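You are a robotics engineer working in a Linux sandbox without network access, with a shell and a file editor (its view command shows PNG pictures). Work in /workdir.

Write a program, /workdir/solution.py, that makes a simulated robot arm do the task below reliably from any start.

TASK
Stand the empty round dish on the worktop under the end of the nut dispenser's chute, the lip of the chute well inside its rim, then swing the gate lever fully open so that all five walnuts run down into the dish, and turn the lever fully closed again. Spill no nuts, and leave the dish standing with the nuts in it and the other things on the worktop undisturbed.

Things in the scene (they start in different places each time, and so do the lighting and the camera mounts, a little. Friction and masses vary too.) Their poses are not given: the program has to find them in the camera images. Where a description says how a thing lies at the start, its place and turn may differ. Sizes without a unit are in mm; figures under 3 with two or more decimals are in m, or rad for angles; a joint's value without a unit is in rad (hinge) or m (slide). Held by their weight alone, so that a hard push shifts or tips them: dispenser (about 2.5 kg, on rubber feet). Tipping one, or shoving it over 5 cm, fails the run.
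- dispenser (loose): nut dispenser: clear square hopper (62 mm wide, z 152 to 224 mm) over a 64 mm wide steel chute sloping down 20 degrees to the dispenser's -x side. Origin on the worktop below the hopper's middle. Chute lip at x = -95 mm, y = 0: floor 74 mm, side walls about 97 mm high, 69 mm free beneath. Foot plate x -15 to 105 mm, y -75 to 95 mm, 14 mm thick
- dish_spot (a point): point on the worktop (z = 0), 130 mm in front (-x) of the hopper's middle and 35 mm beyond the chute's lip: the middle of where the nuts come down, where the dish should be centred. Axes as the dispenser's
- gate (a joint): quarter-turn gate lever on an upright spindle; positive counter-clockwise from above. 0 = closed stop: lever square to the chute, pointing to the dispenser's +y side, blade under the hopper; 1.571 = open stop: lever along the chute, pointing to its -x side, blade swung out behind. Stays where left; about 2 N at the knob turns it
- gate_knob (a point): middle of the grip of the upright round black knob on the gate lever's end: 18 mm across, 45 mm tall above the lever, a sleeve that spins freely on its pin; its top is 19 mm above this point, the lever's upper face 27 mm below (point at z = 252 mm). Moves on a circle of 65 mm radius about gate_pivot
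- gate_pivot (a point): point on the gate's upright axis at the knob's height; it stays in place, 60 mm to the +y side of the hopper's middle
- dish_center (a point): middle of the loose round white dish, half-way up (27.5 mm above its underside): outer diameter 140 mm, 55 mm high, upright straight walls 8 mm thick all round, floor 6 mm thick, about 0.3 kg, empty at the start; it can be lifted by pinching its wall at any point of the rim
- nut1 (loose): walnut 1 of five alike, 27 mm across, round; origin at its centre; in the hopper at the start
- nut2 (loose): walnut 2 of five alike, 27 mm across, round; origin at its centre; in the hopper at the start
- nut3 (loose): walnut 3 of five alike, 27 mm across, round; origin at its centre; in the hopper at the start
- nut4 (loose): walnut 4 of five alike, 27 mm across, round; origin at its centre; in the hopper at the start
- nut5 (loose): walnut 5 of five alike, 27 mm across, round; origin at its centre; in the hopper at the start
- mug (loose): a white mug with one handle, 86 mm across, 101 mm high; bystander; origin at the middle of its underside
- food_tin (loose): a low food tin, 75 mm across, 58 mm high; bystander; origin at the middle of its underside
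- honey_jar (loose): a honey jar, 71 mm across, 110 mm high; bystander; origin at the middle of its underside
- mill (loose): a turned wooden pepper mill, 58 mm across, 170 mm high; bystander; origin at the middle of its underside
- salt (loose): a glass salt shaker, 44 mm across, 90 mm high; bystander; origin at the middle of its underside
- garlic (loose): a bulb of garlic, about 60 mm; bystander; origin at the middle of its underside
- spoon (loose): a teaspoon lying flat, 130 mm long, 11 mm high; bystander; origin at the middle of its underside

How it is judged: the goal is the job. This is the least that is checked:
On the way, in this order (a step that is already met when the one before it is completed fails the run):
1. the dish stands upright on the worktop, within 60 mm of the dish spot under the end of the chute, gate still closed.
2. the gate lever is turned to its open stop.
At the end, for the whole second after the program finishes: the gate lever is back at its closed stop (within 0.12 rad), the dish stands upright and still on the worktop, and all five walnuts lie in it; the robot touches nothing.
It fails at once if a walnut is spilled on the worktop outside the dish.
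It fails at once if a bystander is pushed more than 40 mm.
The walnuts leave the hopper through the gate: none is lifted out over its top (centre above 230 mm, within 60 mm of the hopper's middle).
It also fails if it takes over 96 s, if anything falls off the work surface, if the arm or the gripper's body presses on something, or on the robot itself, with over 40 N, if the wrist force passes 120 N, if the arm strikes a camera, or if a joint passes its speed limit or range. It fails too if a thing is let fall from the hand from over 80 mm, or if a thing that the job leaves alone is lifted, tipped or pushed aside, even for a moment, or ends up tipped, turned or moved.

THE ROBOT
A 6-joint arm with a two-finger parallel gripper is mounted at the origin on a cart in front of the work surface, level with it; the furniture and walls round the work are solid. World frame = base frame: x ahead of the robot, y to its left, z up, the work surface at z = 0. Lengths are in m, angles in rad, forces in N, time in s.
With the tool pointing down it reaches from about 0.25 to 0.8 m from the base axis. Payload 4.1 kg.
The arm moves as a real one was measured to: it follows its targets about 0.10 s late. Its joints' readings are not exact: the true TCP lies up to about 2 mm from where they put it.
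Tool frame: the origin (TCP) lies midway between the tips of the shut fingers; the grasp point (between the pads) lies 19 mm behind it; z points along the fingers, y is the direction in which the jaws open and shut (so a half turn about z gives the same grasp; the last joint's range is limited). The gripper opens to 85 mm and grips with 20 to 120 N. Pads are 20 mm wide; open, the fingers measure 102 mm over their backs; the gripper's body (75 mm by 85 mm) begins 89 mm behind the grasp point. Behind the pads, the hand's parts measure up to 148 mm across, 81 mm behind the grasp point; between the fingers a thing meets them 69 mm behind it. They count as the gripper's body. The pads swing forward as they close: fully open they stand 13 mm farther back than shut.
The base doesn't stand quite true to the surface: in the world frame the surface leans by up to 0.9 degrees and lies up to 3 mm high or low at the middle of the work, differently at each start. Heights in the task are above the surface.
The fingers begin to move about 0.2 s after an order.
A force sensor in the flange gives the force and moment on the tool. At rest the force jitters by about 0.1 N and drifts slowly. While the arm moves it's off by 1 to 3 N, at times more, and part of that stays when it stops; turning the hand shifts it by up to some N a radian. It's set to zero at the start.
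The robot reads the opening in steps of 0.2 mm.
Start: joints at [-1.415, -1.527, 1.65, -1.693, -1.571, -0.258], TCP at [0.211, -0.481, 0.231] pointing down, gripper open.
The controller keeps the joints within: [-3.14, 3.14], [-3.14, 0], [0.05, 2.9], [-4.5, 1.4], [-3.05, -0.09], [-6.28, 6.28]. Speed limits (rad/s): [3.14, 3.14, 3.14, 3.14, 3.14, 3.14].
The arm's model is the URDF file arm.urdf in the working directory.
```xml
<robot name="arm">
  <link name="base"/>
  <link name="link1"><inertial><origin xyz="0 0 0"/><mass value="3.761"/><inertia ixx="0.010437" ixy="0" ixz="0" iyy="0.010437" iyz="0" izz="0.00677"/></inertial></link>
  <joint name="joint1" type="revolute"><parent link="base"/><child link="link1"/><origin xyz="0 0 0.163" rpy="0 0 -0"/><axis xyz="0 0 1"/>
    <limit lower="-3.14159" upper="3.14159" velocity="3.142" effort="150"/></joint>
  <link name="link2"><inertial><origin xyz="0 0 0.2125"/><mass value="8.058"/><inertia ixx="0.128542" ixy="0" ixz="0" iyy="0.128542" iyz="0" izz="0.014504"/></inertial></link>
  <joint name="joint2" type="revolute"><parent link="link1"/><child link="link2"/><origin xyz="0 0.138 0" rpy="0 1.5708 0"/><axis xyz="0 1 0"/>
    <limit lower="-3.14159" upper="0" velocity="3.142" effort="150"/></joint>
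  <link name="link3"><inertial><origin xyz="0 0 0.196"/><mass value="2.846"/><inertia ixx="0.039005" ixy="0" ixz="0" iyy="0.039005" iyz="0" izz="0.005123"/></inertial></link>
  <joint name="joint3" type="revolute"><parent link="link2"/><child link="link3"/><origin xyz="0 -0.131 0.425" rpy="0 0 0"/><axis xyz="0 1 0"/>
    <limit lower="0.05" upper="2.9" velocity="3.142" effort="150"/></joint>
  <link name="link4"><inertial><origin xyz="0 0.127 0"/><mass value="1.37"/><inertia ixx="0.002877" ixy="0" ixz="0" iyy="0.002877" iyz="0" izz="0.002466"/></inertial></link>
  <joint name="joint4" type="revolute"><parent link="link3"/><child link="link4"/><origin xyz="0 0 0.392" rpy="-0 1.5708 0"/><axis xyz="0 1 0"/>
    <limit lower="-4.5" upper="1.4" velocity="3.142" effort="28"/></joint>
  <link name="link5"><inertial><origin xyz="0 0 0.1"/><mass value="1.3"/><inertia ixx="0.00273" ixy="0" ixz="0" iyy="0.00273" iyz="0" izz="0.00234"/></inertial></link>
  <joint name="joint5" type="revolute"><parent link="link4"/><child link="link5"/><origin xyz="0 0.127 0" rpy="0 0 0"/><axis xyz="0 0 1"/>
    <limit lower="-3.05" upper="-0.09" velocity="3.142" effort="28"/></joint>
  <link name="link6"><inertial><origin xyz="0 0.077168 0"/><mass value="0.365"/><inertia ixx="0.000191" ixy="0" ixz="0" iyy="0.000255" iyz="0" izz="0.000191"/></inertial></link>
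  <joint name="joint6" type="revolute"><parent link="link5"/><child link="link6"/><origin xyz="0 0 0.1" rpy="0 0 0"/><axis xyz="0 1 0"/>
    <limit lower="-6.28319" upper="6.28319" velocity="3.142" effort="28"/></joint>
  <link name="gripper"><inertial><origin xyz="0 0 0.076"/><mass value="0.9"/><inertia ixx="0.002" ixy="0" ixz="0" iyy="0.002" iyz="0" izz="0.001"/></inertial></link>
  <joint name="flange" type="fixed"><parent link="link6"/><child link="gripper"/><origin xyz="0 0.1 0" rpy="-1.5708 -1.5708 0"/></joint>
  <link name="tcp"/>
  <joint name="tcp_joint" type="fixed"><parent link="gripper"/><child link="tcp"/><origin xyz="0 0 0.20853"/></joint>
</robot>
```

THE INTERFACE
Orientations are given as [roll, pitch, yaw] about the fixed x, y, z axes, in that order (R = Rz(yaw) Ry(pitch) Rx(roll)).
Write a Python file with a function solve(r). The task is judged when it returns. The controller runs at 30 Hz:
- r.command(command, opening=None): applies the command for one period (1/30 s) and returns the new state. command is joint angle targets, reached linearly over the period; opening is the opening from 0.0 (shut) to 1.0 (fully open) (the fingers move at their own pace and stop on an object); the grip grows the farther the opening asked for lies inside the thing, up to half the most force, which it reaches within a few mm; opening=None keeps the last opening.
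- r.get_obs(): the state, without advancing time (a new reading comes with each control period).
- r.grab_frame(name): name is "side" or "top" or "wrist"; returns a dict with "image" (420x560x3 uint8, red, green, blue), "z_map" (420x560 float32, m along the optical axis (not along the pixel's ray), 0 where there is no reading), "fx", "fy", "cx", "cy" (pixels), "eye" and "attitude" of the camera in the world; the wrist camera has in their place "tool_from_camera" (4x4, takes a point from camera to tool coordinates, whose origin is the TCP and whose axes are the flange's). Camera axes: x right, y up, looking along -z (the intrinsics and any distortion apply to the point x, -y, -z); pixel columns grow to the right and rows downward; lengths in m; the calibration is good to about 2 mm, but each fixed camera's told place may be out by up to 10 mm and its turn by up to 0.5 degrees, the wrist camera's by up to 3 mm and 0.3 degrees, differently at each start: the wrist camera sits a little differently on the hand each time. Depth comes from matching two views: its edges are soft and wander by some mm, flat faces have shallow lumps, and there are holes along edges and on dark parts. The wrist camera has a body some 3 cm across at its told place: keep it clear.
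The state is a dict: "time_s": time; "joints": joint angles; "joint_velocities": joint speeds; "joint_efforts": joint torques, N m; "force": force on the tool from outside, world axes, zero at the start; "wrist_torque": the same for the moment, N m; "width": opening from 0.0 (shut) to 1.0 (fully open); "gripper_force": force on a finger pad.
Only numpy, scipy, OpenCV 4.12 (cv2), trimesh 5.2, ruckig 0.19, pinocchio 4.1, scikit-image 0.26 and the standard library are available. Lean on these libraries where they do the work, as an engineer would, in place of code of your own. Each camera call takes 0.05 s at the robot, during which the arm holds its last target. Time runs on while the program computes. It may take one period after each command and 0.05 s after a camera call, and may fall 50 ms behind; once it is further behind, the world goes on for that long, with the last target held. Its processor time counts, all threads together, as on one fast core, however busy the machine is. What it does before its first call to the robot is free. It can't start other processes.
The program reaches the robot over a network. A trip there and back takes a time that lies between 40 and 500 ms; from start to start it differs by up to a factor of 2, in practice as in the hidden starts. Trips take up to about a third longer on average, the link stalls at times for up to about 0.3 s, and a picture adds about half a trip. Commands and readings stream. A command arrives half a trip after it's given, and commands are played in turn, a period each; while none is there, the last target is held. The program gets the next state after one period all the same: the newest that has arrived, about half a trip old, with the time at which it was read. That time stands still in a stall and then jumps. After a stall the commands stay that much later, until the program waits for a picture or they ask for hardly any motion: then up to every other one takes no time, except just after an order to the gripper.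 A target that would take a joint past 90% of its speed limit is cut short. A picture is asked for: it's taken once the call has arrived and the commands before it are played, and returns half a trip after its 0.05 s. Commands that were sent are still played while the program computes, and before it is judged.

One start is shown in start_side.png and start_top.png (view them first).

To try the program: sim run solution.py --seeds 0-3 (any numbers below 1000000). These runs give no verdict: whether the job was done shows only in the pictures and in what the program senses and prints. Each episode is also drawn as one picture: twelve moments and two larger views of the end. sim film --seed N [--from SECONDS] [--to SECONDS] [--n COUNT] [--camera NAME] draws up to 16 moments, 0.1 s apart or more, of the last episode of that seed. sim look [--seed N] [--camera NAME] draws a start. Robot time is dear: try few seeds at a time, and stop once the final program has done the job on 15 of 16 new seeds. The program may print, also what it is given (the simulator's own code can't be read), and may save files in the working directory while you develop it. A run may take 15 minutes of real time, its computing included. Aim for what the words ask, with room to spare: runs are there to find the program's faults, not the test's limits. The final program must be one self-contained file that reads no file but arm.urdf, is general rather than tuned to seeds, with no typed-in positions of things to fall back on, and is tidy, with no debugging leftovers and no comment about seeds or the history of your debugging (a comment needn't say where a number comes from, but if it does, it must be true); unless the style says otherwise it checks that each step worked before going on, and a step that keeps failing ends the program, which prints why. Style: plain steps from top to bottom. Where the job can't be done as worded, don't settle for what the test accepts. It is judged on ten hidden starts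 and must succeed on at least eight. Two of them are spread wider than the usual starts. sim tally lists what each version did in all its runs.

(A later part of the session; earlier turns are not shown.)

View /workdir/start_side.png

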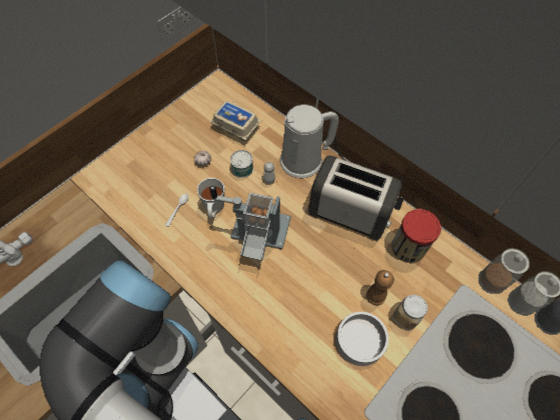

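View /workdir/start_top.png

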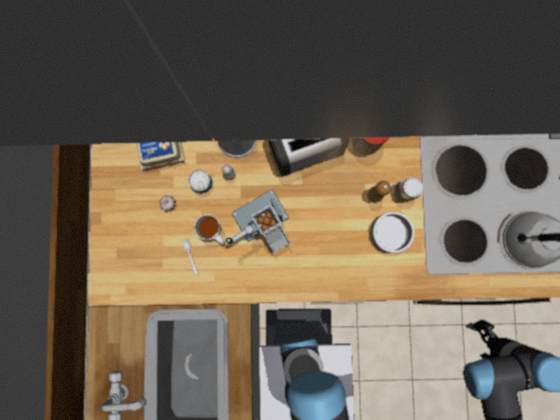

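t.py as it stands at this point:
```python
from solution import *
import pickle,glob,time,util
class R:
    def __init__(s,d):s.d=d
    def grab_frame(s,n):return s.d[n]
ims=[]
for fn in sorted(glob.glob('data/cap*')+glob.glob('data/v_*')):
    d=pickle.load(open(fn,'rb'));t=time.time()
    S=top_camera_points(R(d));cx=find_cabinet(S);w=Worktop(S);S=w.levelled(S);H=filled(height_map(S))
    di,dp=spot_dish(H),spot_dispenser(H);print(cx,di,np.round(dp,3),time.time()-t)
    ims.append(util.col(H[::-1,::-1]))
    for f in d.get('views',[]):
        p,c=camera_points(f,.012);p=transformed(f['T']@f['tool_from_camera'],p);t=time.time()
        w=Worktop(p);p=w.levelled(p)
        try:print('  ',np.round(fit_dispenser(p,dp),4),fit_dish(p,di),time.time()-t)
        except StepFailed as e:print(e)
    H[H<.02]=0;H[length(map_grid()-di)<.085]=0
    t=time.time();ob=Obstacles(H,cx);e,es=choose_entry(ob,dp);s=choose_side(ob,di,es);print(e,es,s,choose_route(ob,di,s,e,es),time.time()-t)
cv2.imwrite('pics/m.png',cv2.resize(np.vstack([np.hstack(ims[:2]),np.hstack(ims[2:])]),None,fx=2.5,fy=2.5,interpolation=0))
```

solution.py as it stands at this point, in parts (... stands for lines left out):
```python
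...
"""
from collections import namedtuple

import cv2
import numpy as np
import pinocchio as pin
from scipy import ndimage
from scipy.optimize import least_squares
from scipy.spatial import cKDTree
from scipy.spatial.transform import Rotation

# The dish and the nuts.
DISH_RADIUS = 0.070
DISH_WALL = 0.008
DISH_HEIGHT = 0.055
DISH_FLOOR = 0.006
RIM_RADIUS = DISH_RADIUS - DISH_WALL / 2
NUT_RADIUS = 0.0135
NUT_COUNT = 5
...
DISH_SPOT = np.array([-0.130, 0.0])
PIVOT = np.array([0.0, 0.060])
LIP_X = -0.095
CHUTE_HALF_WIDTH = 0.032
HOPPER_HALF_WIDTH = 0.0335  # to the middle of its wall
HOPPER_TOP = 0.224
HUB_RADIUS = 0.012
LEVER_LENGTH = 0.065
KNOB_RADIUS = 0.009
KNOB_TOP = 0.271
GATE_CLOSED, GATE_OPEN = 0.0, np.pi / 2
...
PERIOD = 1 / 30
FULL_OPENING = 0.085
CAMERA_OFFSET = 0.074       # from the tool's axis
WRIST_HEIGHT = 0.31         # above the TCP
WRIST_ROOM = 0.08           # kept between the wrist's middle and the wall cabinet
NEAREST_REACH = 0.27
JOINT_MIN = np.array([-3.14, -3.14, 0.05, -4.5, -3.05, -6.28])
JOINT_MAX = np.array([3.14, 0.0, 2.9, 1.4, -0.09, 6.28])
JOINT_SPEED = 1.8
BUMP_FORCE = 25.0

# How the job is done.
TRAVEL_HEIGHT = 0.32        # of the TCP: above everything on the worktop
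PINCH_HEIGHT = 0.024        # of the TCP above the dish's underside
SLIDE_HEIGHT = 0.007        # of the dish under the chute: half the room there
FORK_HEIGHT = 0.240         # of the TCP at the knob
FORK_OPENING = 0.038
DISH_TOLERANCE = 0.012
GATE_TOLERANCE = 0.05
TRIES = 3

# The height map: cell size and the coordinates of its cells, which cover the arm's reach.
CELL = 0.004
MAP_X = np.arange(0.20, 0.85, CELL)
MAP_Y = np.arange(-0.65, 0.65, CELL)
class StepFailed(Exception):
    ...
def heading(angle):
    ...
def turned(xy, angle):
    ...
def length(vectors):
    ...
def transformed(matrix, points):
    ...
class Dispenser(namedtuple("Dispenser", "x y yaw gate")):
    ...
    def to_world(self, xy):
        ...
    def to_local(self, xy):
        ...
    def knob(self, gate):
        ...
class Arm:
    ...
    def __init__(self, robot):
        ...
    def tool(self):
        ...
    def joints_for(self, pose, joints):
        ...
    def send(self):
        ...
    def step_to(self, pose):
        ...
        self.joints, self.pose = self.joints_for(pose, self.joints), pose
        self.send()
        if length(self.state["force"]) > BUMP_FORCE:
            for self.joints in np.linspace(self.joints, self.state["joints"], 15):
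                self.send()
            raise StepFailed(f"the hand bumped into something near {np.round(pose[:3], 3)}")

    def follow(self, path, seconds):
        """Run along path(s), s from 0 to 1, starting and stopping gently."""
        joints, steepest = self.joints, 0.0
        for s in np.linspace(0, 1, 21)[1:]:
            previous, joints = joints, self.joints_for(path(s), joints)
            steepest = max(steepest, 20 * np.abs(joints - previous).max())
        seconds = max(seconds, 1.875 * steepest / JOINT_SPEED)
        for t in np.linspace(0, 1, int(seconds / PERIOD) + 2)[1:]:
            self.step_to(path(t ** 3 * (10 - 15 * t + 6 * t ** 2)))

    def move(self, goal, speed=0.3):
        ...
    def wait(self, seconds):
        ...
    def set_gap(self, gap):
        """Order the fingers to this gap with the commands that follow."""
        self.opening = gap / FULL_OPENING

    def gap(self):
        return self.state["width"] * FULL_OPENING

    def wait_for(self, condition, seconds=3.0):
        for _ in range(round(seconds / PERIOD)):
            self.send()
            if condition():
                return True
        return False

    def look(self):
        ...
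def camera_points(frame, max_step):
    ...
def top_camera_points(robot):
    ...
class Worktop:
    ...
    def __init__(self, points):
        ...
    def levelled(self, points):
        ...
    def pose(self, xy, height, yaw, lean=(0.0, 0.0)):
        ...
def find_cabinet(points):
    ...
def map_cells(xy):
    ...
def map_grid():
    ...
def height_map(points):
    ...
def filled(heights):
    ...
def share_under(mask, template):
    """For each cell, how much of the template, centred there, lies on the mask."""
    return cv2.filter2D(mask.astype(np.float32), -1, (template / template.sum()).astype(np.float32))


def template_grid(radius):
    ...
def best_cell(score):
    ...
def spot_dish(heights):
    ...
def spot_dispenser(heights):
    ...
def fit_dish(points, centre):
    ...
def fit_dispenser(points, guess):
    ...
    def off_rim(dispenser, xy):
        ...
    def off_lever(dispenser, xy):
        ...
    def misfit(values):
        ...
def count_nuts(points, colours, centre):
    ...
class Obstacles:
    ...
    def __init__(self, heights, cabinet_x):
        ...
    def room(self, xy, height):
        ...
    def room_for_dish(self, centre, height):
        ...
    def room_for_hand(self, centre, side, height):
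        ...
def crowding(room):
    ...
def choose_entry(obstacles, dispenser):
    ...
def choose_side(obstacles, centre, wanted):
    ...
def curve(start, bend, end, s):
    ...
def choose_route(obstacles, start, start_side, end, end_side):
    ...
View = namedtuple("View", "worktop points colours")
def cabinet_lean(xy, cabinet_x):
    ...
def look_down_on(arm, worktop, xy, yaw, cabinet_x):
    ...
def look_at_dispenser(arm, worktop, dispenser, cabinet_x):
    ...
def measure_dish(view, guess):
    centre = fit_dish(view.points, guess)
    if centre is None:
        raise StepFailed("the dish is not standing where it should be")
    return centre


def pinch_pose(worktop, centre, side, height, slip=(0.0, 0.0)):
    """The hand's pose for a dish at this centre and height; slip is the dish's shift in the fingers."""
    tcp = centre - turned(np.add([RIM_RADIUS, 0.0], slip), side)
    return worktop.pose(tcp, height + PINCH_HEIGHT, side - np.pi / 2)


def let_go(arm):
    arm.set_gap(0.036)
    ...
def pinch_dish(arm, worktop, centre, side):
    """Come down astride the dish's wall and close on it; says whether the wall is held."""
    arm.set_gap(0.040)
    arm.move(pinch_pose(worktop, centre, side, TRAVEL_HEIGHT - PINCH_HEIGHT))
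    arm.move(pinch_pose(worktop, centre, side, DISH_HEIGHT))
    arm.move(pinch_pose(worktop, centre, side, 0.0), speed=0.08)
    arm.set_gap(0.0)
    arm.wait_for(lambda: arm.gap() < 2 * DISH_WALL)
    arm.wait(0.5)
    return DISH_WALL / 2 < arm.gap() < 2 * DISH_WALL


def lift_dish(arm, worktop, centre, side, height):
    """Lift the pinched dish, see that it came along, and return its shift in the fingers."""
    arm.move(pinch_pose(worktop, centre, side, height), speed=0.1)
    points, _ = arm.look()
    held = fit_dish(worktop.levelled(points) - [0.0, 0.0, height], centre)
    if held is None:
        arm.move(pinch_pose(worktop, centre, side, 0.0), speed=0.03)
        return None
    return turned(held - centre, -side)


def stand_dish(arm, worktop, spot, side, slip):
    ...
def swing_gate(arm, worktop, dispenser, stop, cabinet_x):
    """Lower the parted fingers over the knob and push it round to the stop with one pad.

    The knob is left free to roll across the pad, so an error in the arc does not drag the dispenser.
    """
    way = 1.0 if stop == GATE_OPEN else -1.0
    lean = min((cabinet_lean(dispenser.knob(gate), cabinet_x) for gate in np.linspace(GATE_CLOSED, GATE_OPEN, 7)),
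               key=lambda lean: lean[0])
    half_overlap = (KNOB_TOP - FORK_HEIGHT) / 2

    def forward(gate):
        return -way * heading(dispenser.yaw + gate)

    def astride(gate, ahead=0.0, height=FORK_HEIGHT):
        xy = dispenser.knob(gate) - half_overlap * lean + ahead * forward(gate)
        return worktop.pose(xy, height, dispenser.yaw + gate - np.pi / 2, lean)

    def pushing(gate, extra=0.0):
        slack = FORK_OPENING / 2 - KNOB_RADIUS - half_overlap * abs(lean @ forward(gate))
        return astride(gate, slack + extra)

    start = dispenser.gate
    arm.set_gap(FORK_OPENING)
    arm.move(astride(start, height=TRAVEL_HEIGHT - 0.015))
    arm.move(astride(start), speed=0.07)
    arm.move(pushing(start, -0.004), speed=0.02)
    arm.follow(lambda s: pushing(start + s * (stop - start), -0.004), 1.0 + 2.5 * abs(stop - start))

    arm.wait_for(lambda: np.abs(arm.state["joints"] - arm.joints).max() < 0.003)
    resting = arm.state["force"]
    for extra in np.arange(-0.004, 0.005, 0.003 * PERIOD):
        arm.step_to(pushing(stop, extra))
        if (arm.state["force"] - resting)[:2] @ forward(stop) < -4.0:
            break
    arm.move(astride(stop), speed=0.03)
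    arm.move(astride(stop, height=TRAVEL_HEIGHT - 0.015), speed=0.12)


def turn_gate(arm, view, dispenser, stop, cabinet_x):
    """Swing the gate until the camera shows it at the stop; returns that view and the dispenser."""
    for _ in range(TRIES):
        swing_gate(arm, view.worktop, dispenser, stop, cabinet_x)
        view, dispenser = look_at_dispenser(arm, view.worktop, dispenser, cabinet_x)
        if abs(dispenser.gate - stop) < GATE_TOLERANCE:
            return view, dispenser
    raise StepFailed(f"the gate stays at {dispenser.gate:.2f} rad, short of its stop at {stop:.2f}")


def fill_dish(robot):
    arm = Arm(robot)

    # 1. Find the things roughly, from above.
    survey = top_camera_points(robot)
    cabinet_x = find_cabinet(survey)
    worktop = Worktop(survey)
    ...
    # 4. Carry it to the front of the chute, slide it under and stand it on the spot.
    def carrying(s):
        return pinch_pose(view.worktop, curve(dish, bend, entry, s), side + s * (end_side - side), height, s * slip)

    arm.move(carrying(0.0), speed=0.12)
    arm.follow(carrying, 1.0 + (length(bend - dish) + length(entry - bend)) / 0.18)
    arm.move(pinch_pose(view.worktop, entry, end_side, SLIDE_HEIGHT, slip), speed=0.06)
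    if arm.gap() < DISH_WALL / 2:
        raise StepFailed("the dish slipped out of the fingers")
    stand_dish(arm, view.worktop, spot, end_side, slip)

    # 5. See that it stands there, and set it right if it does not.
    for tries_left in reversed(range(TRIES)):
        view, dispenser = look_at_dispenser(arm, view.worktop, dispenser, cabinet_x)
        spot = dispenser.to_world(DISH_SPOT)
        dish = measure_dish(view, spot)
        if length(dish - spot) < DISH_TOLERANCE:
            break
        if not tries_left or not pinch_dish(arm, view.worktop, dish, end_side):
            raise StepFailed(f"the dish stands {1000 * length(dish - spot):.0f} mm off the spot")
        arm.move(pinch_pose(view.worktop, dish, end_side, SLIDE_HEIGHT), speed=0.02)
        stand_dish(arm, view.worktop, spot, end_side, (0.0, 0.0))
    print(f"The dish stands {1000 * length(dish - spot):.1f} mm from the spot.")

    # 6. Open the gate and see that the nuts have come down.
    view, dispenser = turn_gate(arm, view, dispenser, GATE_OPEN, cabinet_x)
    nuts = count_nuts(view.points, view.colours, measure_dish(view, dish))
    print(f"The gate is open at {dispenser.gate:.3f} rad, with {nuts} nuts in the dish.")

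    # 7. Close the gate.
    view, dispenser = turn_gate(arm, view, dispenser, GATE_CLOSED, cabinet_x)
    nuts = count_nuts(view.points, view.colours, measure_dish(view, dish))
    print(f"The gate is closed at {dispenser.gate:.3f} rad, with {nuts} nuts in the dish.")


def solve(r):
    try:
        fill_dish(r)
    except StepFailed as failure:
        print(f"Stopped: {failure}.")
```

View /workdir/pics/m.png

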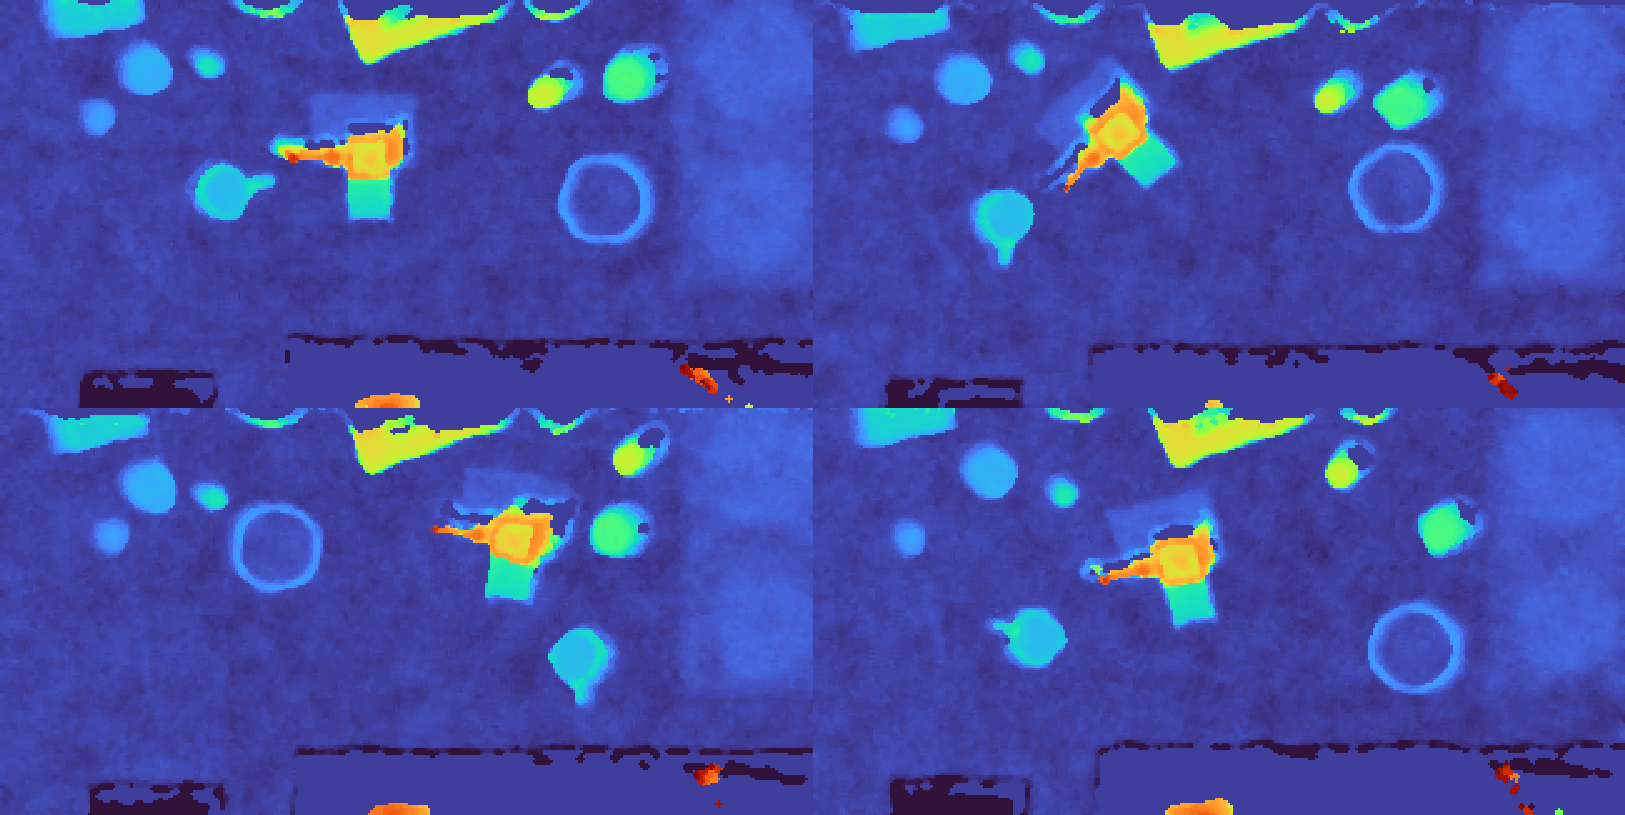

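```bash
cd /workdir; python -m cProfile -s tottime t.py | grep -A12 tottime; cat solution.py dbg_tail.py > dbg.py; sim run dbg.py --seeds 3
```

```text
   ncalls  tottime  percall  cumtime  percall filename:lineno(function)
      668    9.751    0.015    9.751    0.015 {filter2D}
       12    0.153    0.013    0.318    0.026 solution.py:192(camera_points)
     3406    0.150    0.000    0.150    0.000 {method 'reduce' of 'numpy.ufunc' objects}
    93/89    0.116    0.001    0.121    0.001 {built-in method _imp.create_dynamic}
      680    0.115    0.000    0.157    0.000 _index_tricks_impl.py:344(__getitem__)
        4    0.082    0.020    9.710    2.428 solution.py:293(spot_dispenser)
        4    0.079    0.020    0.079    0.020 {applyColorMap}
       20    0.073    0.004    0.073    0.004 solution.py:83(transformed)
      100    0.061    0.001    0.061    0.001 {distanceTransform}
        4    0.057    0.014    0.271    0.068 solution.py:203(top_camera_points)
      512    0.056    0.000    0.056    0.000 {built-in method marshal.loads}
        8    0.050    0.006    0.415    0.052 solution.py:327(fit_dispenser)
seed 3: ran (57.28 s, 2.21 s of it while the program computed)
  peaks (forces smoothed over 0.04 s; joint_speed as a share of its limit): {'wrist_N': 9.38, 'joint_speed': 0.56}
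  printed:
       spot_dispenser [ 0.64   -0.178  -0.1047  0.    ]
       fit_dispenser [ 0.6384 -0.1599 -0.1531  0.0173]
       choose_entry [ 0.4592 -0.0993 -0.1531]
       choose_side [-0.1745]
       choose_route [0.04   0.471  0.0591]
       lift_dish [-0.0035  0.005 ]
       fit_dispenser [ 0.6387 -0.1595 -0.1549  0.0246]
    The dish stands 5.5 mm from the spot.
       fit_dispenser [ 0.6386 -0.1606 -0.1598  1.5929]
    The gate is open at 1.593 rad, with 5 nuts in the dish.
       fit_dispenser [ 0.6387 -0.1599 -0.1541 -0.0062]
    The gate is closed at -0.006 rad, with 4 nuts in the dish.
    data/r_1799217755450577247.pkl
seed 3 drawn, picture: /workdir/pics/film_5_3.png
1 run
```

View /workdir/pics/film_5_3.png

```bash
cd /workdir; cat > an.py <<'E'
import sys,pickle,glob,util
from solution import *
class R:
    def get_obs(s): return dict(joints=np.array([-1.415, -1.527, 1.65, -1.693, -1.571, -0.258]))
A=Arm(R())
def fk(q): A.joints=q;return A.tool()
def plot(d,W=1680,H=260):
    L=d['log'];im=np.full((H,W,3),255,np.uint8);n=len(L)
    F=np.array([o['force'] for _,_,o in L]);Z=np.array([fk(o['joints'])[2,3] for _,_,o in L]);G=np.array([o['width'] for _,_,o in L])
    for v in range(-10,11,5):cv2.line(im,(0,H//2-v*10),(W,H//2-v*10),(210,210,210))
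    for y,c in[(F[:,0],(0,0,255)),(F[:,1],(0,160,0)),(F[:,2],(255,0,0)),(Z*60-12,(0,0,0)),(G*8+4,(0,160,255))]:
        cv2.polylines(im,[np.c_[np.arange(n)*W/n,H//2-y*10].astype(np.int32)],False,c)
    return im
if __name__=='__main__':
    d=pickle.load(open(sys.argv[1] if len(sys.argv)>1 else sorted(glob.glob('data/r_*'))[-1],'rb'))
    fr=[f['image'][...,::-1] for n,f,q,i in d['frames'] if n=='wrist']
    while len(fr)%3:fr.append(0*fr[0])
    cv2.imwrite('pics/m.png',np.vstack([np.hstack(fr[i:i+3]) for i in range(0,len(fr),3)]+[plot(d)]))
E
python an.py
```

View /workdir/pics/m.png

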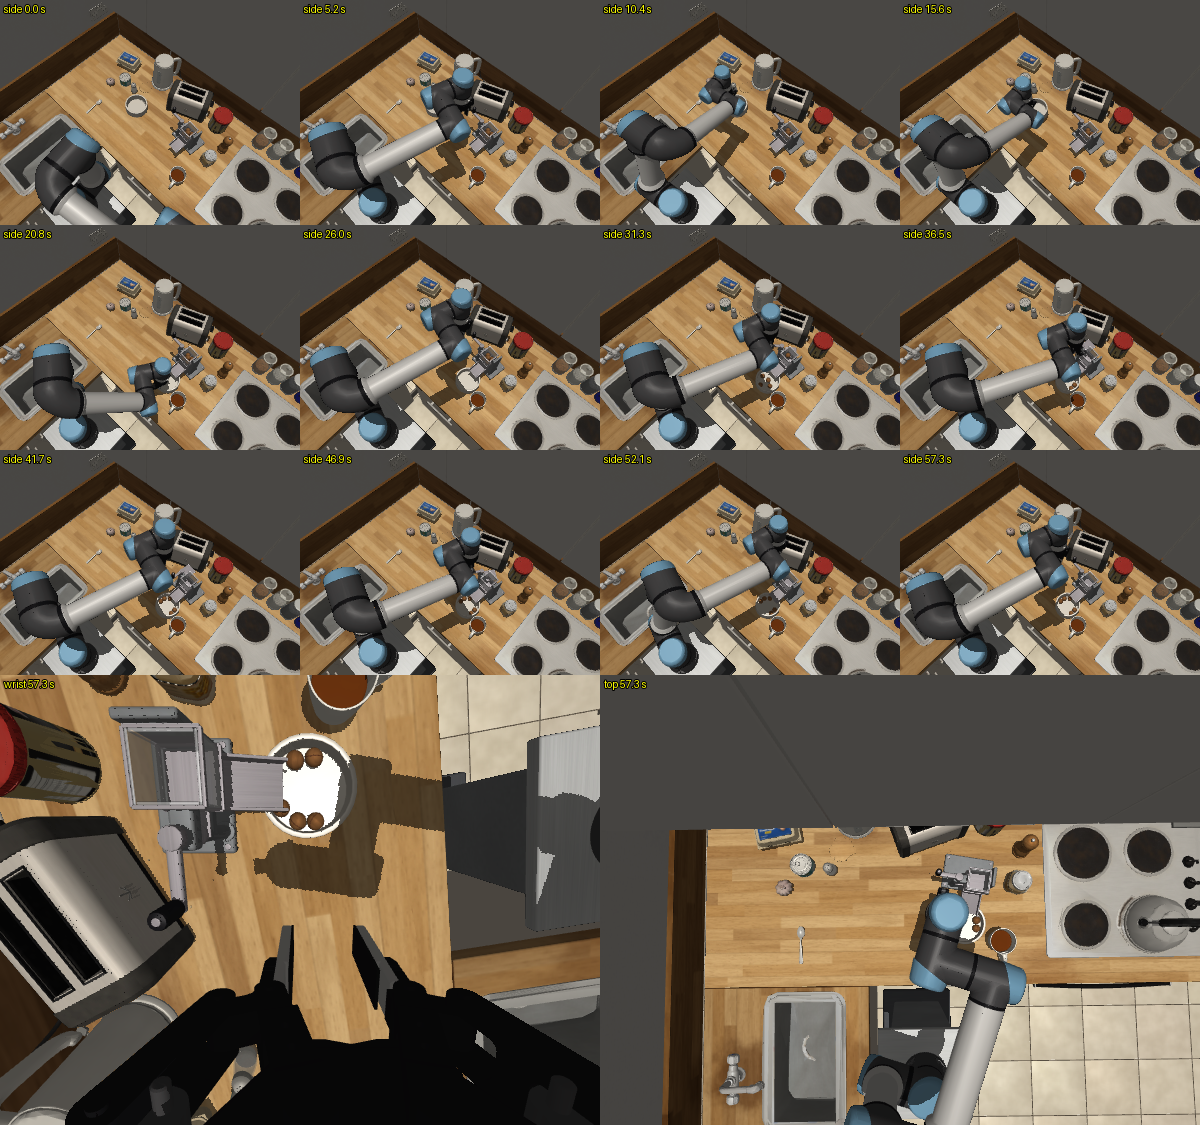

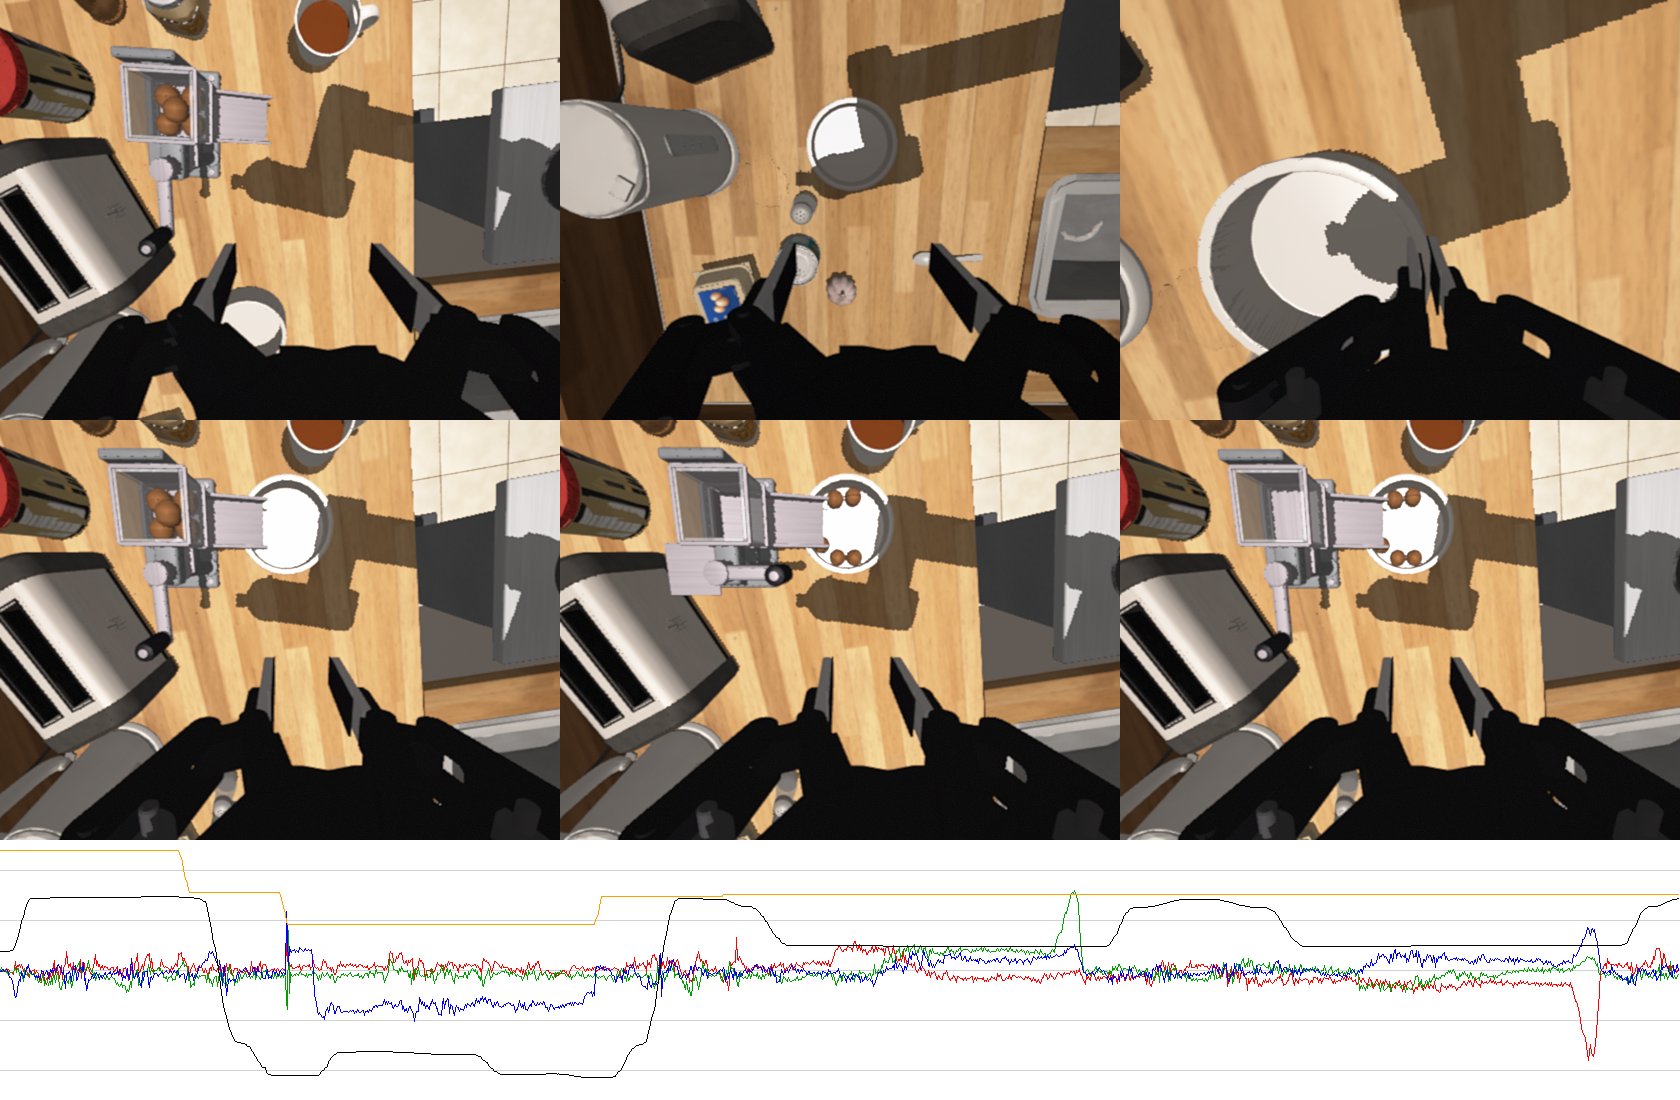

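```bash
cd /workdir; cat > an2.py <<'E'
from an import *
def pts(fr):
    n,f,q,i=fr;p,c=camera_points(f,.012);p=transformed(f['tool_from_camera'],p);return p,c,fk(q)
def tilt(d):
    fr=[x for x in d['frames'] if x[0]=='wrist']
    p,c,T=pts(fr[2]);rr=length(p[:,:2]-[0,-.066])
    out=[]
    for k in [(abs(rr-.066)<.012)&(abs(p[:,2]+.031)<.008)&(p[:,0]>0.012)|(abs(rr-.066)<.012)&(abs(p[:,2]+.031)<.008)&(p[:,1]<-.09),(rr<.05)&(abs(p[:,2]-.018)<.012)]:
        Q=p[k]
        for t in(.004,.002,.0015,.001):
            M=np.c_[Q[:,:2],np.ones(len(Q))];w=np.linalg.lstsq(M,Q[:,2],rcond=None)[0];Q=Q[abs(M@w-Q[:,2])<t]
        out+=[np.degrees(w[:2]).round(1),round(w[2]*1e3,1),len(Q)]
    return out
if __name__=='__main__':
    d=pickle.load(open(sorted(glob.glob('data/r_*'))[-1],'rb'))
    print(tilt(d))
    for e in d['ev']:print(e)
    i=[e for e in d['ev'] if e[0]=='stand_dish'][0]
    for q,op,o in d['log'][i[1]-10:i[2]:4]:print(round(o['time_s'],2),fk(o['joints'])[:3,3].round(4),o['force'].round(1),round(o['width']*85,1),round(o['gripper_force']))
E
python an2.py
```

```text
[array([-0.3, -0.3]), np.float64(-30.4), 4027, array([-0. , -0.3]), np.float64(18.2), 11492]
('find_cabinet', 0, 0, np.float64(0.7048027234253941))
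('spot_dish', 0, 0, array([0.628, 0.206]))
('spot_dispenser', 0, 0, (np.float64(0.6400000000000003), np.float64(-0.1779999999999996), np.float64(-0.10471975511965978), 0.0))
('fit_dispenser', 96, 96, (np.float64(0.638364309811729), np.float64(-0.15985532807071776), np.float64(-0.1531430425725188), np.float64(0.017251835016874918)))
('fit_dish', 151, 151, array([0.62672504, 0.21742184]))
('choose_entry', 151, 151, (array([ 0.45921064, -0.09931781]), np.float64(-0.1531430425725188)))
('choose_side', 151, 151, np.float64(-0.17453292519943295))
('choose_route', 151, 151, (0.04, array([0.47096784, 0.05905202])))
('pinch_dish', 151, 277, True)
('fit_dish', 311, 311, array([0.62415849, 0.22296205]))
('lift_dish', 277, 311, array([-0.00348961,  0.00501037]))
('stand_dish', 447, 574, None)
('fit_dispenser', 646, 646, (np.float64(0.638740107376261), np.float64(-0.15945042770167678), np.float64(-0.1549150122265984), np.float64(0.02455084946976737)))
('fit_dish', 646, 646, array([ 0.51559175, -0.14090616]))
('swing_gate', 646, 1026, None)
('fit_dispenser', 1088, 1088, (np.float64(0.6385577955729637), np.float64(-0.16060696647535208), np.float64(-0.15983606684678592), np.float64(1.5929331847280859)))
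('fit_dish', 1088, 1088, array([ 0.51463512, -0.14076072]))
('swing_gate', 1088, 1496, None)
('fit_dispenser', 1531, 1531, (np.float64(0.6387311900880548), np.float64(-0.1599238879986361), np.float64(-0.1540860306990278), np.float64(-0.006150413945065215)))
('fit_dish', 1531, 1531, array([ 0.51462698, -0.14081691]))
18.06 [ 0.3951 -0.095   0.0554] [ 0.1 -0.7 -3.3] 5.6 65
18.19 [ 0.3952 -0.095   0.0493] [ 1.1 -1.6 -3.2] 5.6 65
18.29 [ 0.3953 -0.0949  0.0432] [ 0.7  0.1 -3. ] 5.6 65
18.43 [ 0.3955 -0.0948  0.0351] [-0.  -0.7 -3.5] 5.6 65
18.57 [ 0.3956 -0.0948  0.0289] [ 0.7 -0.4 -3.2] 5.6 65
18.71 [ 0.3956 -0.0947  0.0262] [ 0.1 -0.2 -3.8] 5.6 65
18.86 [ 0.3959 -0.095   0.0259] [ 0.3  0.1 -3.5] 5.6 65
18.96 [ 0.3969 -0.0957  0.0259] [ 0.2 -0.2 -3.3] 5.6 65
19.09 [ 0.3994 -0.0978  0.0259] [-0.2 -0.3 -3.8] 5.6 65
19.25 [ 0.4048 -0.102   0.026 ] [-0.1 -0.6 -3.1] 5.6 65
19.39 [ 0.4113 -0.1073  0.0262] [ 0.  -0.8 -3.9] 5.6 65
19.5 [ 0.417  -0.1119  0.0262] [ 0.2 -0.9 -4.1] 5.6 65
19.64 [ 0.4248 -0.1182  0.0263] [ 0.2 -0.4 -3.1] 5.6 65
19.79 [ 0.4327 -0.1245  0.0265] [ 0.6 -1.1 -3.6] 5.6 65
19.9 [ 0.4375 -0.1283  0.0265] [ 0.1 -0.3 -3.2] 5.6 65
20.06 [ 0.4427 -0.1325  0.0266] [-0.2 -0.1 -3.8] 5.6 65
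20.15 [ 0.4446 -0.1341  0.0267] [-0.3 -0.9 -3.9] 5.6 65
20.32 [ 0.4461 -0.1353  0.0267] [-0.4 -0.4 -3.9] 5.6 65
20.44 [ 0.4463 -0.1355  0.0267] [-0.5 -0.3 -3.7] 5.6 65
20.58 [ 0.4463 -0.1355  0.0263] [-0.  -0.4 -3.5] 5.6 65
20.72 [ 0.4463 -0.1355  0.0254] [-0.6 -0.5 -3.3] 5.6 65
20.86 [ 0.4464 -0.1355  0.0241] [ 0.1 -0.9 -3.6] 5.6 65
20.99 [ 0.4464 -0.1355  0.0228] [ 0.1 -0.4 -3.3] 5.6 65
21.12 [ 0.4464 -0.1354  0.0217] [ 0.2 -0.5 -3.3] 5.6 65
21.25 [ 0.4464 -0.1354  0.021 ] [ 0.  -0.8 -2.7] 5.6 65
21.38 [ 0.4465 -0.1355  0.0208] [ 0.2 -0.6 -2.3] 5.6 65
21.51 [ 0.4465 -0.1355  0.0208] [ 0.1 -0.6 -2.3] 5.6 65
21.62 [ 0.4467 -0.1355  0.0209] [ 0.  -0.8  0.3] 16.3 0
21.77 [ 0.4467 -0.1356  0.021 ] [ 0.  -0.6  0.1] 35.7 0
21.92 [ 0.4467 -0.1356  0.021 ] [ 0.2 -1.1 -0. ] 36.0 0
22.06 [ 0.4466 -0.1356  0.0211] [ 0.  -0.7 -0.4] 36.0 0
22.17 [ 0.4466 -0.1356  0.023 ] [ 0.2 -1.  -1.3] 36.0 0
22.3 [ 0.4464 -0.1356  0.0309] [-0.2 -0.5 -0.8] 36.0 0
22.43 [ 0.4463 -0.1357  0.0441] [ 0.  -0.8 -0.3] 36.0 0
22.58 [ 0.446  -0.1358  0.0593] [ 0.3 -1.1 -0.3] 36.0 0
```

```bash
cd /workdir; cat > ed.py <<'E'
s=open('solution.py').read()
def rep(a,b):
    global s
    assert s.count(a)==1,(s.count(a),a)
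    s=s.replace(a,b)
rep("from scipy.optimize import least_squares\n","from scipy.optimize import least_squares\nfrom scipy.signal import fftconvolve\n")
rep("""cv2.filter2D(mask.astype(np.float32), -1, (template / template.sum()).astype(np.float32))""",
"""fftconvolve(mask.astype(np.float32), template[::-1, ::-1].astype(np.float32), "same") / template.sum()""")
rep('''    def follow(self, path, seconds):
        """Run along path(s), s from 0 to 1, starting and stopping gently."""''','''    def follow(self, path, seconds, until=lambda: False):
        """Run along path(s), s from 0 to 1, starting and stopping gently; returns the s reached."""''')
rep('''            self.step_to(path(t ** 3 * (10 - 15 * t + 6 * t ** 2)))
''','''            s = t ** 3 * (10 - 15 * t + 6 * t ** 2)
            self.step_to(path(s))
            if until():
                return s
        return 1.0
''')
rep('''    def wait_for(self''','''    def holds_wall(self):
        return DISH_WALL / 4 < self.gap() < 2 * DISH_WALL

    def wait_for(self''')
rep("    return DISH_WALL / 2 < arm.gap() < 2 * DISH_WALL","    return arm.holds_wall()")
rep("    if arm.gap() < DISH_WALL / 2:","    if not arm.holds_wall():")
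rep('''height, slip=(0.0, 0.0)):
    """The hand's pose for a dish at this centre and height; slip is the dish's shift in the fingers."""
    tcp = centre - turned(np.add([RIM_RADIUS, 0.0], slip), side)''','''height, slip=0.0):
    """The hand's pose for a dish at this centre and height; slip is the dish's shift across the pads."""
    tcp = centre - turned([RIM_RADIUS, slip], side)''')
rep("return its shift in the fingers","return its shift across the pads")
rep("return turned(held - centre, -side)","return turned(held - centre, -side)[1]")
rep("end_side, (0.0, 0.0))","end_side, 0.0)")
a=s.index("    start = dispenser.gate\n");b=s.index("def turn_gate")
s=s[:a]+'''    def swinging(s):
        return dispenser.gate + s * (stop - dispenser.gate)

    arm.set_gap(FORK_OPENING)
    arm.move(astride(dispenser.gate, height=TRAVEL_HEIGHT - 0.015))
    arm.move(astride(dispenser.gate), speed=0.07)
    arm.move(pushing(dispenser.gate, -STOP_SEARCH), speed=0.02)
    free = arm.state["force"]
    reached = arm.follow(lambda s: pushing(swinging(s), -STOP_SEARCH), 1.0 + 2.5 * abs(stop - dispenser.gate),
                         until=lambda: length(arm.state["force"] - free) > JAM_FORCE)
    if reached < 1.0:
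        # Jammed: the force is read late, so ease back a little before leaving.
        end = swinging(reached) - 0.15 * way
    else:
        # Creep on until the stop is felt.
        end = stop
        arm.wait_for(lambda: np.abs(arm.state["joints"] - arm.joints).max() < 0.003)
        turning = arm.state["force"]
        for extra in np.arange(-STOP_SEARCH, STOP_SEARCH, CREEP_SPEED * PERIOD):
            arm.step_to(pushing(stop, extra))
            if (turning - arm.state["force"])[:2] @ forward(stop) > STOP_FORCE:
                break
    arm.move(astride(end), speed=0.03)
    arm.move(astride(end, height=TRAVEL_HEIGHT - 0.015), speed=0.12)


'''+s[b:]
rep('''DISH_TOLERANCE = 0.012
GATE_TOLERANCE = 0.05''','''STOP_SEARCH = 0.005         # the gate's stop is felt for this far before and beyond its seen place
CREEP_SPEED = 0.003
STOP_FORCE = 3.0
JAM_FORCE = 9.0
DISH_TOLERANCE = 0.012
GATE_TOLERANCE = 0.06''')
rep('''def fill_dish(robot):''','''def nuts_in_dish(arm, view, dispenser, cabinet_x):
    """Count the nuts; if some are missing, look again from the front, where the chute hides less."""
    spot = dispenser.to_world(DISH_SPOT)
    nuts = count_nuts(view.points, view.colours, measure_dish(view, spot))
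    if nuts < NUT_COUNT:
        over = dispenser.to_world(DISH_SPOT + [-0.14, 0.0])
        view = look_down_on(arm, view.worktop, over, dispenser.yaw - np.pi / 2, cabinet_x)
        nuts = max(nuts, count_nuts(view.points, view.colours, measure_dish(view, spot)))
    return nuts


def fill_dish(robot):''')
a=s.index("    # 6. Open");b=s.index("def solve")
s=s[:a]+'''    # 6. Open the gate and see that the nuts have come down.
    view, dispenser = turn_gate(arm, view, dispenser, GATE_OPEN, cabinet_x)
    nuts = nuts_in_dish(arm, view, dispenser, cabinet_x)
    print(f"The gate is open at {dispenser.gate:.3f} rad, with {nuts} nuts in the dish.")

    # 7. Close the gate, however many nuts came, and finish with the hand clear above the dispenser.
    view, dispenser = turn_gate(arm, view, dispenser, GATE_CLOSED, cabinet_x)
    print(f"The gate is closed at {dispenser.gate:.3f} rad.")
    if nuts < NUT_COUNT:
        raise StepFailed(f"only {nuts} of the {NUT_COUNT} nuts were seen in the dish")


'''+s[b:]
open('solution.py','w').write(s)
E
python ed.py; python t.py | grep -v '^ '; cat solution.py dbg_tail.py > dbg.py; sim run dbg.py --seeds 8-11
```

```text
0.7233329949931039 [ 0.532 -0.318] [0.6   0.058 0.    0.   ] 0.5153603553771973
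[0.39121538 0.07189185] 0.0 0.0 (0.04, array([ 0.38960769, -0.05105407])) 0.04143786430358887
0.7212530480384632 [ 0.548 -0.286] [0.644 0.162 0.838 0.   ] 0.41359925270080566
[0.49397216 0.01613825] 0.8377580409572782 0.8726646259971648 (0.04, array([ 0.49698608, -0.01493087])) 0.03574061393737793
0.7047589705227038 [0.624 0.206] [ 0.644 -0.174 -0.105  0.   ] 0.3487277030944824
[ 0.45913948 -0.10286412] -0.10471975511965978 -0.17453292519943295 (0.04, array([0.58956974, 0.19556794])) 0.03426718711853027
0.72102707173374 [ 0.464 -0.314] [0.604 0.058 0.209 0.   ] 0.3038175106048584
[0.398589   0.01433854] 0.20943951023931956 0.17453292519943295 (0.04, array([ 0.4552945 , -0.26983073])) 0.03801918029785156
seed 8: ran (57.1 s, 0.78 s of it while the program computed)
  peaks (forces smoothed over 0.04 s; joint_speed as a share of its limit): {'wrist_N': 8.38, 'joint_speed': 0.56}
  printed:
       spot_dispenser [0.556 0.146 0.733 0.   ]
       fit_dispenser [0.553  0.1488 0.7174 0.0292]
       choose_entry [0.4048 0.0011 0.7174]
       choose_side [0.6981]
       choose_route [ 0.04    0.467  -0.1219]
       lift_dish [0.0002]
       fit_dispenser [0.5531 0.1486 0.7206 0.0208]
    The dish stands 2.7 mm from the spot.
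       fit_dispenser [0.5535 0.148  0.7055 1.603 ]
    The gate is open at 1.603 rad, with 5 nuts in the dish.
       fit_dispenser [0.5532 0.1486 0.7106 0.0137]
    The gate is closed at 0.014 rad.
    data/r_1799217999943709489.pkl
seed 9: ran (56.53 s, 0.59 s of it while the program computed)
  peaks (forces smoothed over 0.04 s; joint_speed as a share of its limit): {'wrist_N': 7.06, 'joint_speed': 0.56}
  printed:
       spot_dispenser [ 0.64   -0.034   0.3142  0.    ]
       fit_dispenser [ 0.6171 -0.0344  0.2817 -0.004 ]
       choose_entry [ 0.4154 -0.0928  0.2817]
       choose_side [0.6981]
       choose_route [ 0.09    0.4574 -0.1874]
       lift_dish [0.0047]
       fit_dispenser [ 0.617  -0.0341  0.2874 -0.0186]
    The dish stands 1.0 mm from the spot.
       fit_dispenser [ 0.6171 -0.0351  0.2757  1.5977]
    The gate is open at 1.598 rad, with 5 nuts in the dish.
       fit_dispenser [ 0.6169 -0.0347  0.2869 -0.0191]
    The gate is closed at -0.019 rad.
    data/r_1799217996204279706.pkl
seed 10: ran (57.06 s, 0.7 s of it while the program computed)
  peaks (forces smoothed over 0.04 s; joint_speed as a share of its limit): {'wrist_N': 7.46, 'joint_speed': 0.56}
  printed:
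       spot_dispenser [ 0.58   -0.114  -0.2094  0.    ]
       fit_dispenser [ 0.5795 -0.1111 -0.2405  0.0523]
       choose_entry [ 0.3734 -0.0748 -0.0659]
       choose_side [0.]
       choose_route [0.04   0.4763 0.3053]
       lift_dish [0.004]
       fit_dispenser [ 0.5796 -0.1111 -0.239   0.0447]
    The dish stands 4.6 mm from the spot.
       fit_dispenser [ 0.5793 -0.1118 -0.2512  1.601 ]
    The gate is open at 1.601 rad, with 5 nuts in the dish.
       fit_dispenser [ 0.5799 -0.1114 -0.241   0.007 ]
    The gate is closed at 0.007 rad.
    data/r_1799217991460775669.pkl
seed 11: ran (55.97 s, 0.63 s of it while the program computed)
  peaks (forces smoothed over 0.04 s; joint_speed as a share of its limit): {'wrist_N': 7.78, 'joint_speed': 0.56}
  printed:
       spot_dispenser [ 0.62   -0.122  -0.6283  0.    ]
       fit_dispenser [ 0.6289 -0.1082 -0.6809 -0.0066]
       choose_entry [ 0.4658  0.024  -0.6809]
       choose_side [-0.6981]
       choose_route [0.04   0.4385 0.1052]
       lift_dish [0.0044]
       fit_dispenser [ 0.6295 -0.1079 -0.6895  0.0249]
    The dish stands 2.1 mm from the spot.
       fit_dispenser [ 0.629  -0.1086 -0.7062  1.5995]
    The gate is open at 1.600 rad, with 5 nuts in the dish.
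       fit_dispenser [ 0.6293 -0.108  -0.6904  0.0085]
    The gate is closed at 0.008 rad.
    data/r_1799217990040744403.pkl
seed 8 drawn, picture: /workdir/pics/film_9_8.png
seed 9 drawn, picture: /workdir/pics/film_9_9.png
seed 10 drawn, picture: /workdir/pics/film_9_10.png
seed 11 drawn, picture: /workdir/pics/film_9_11.png
4 run
```

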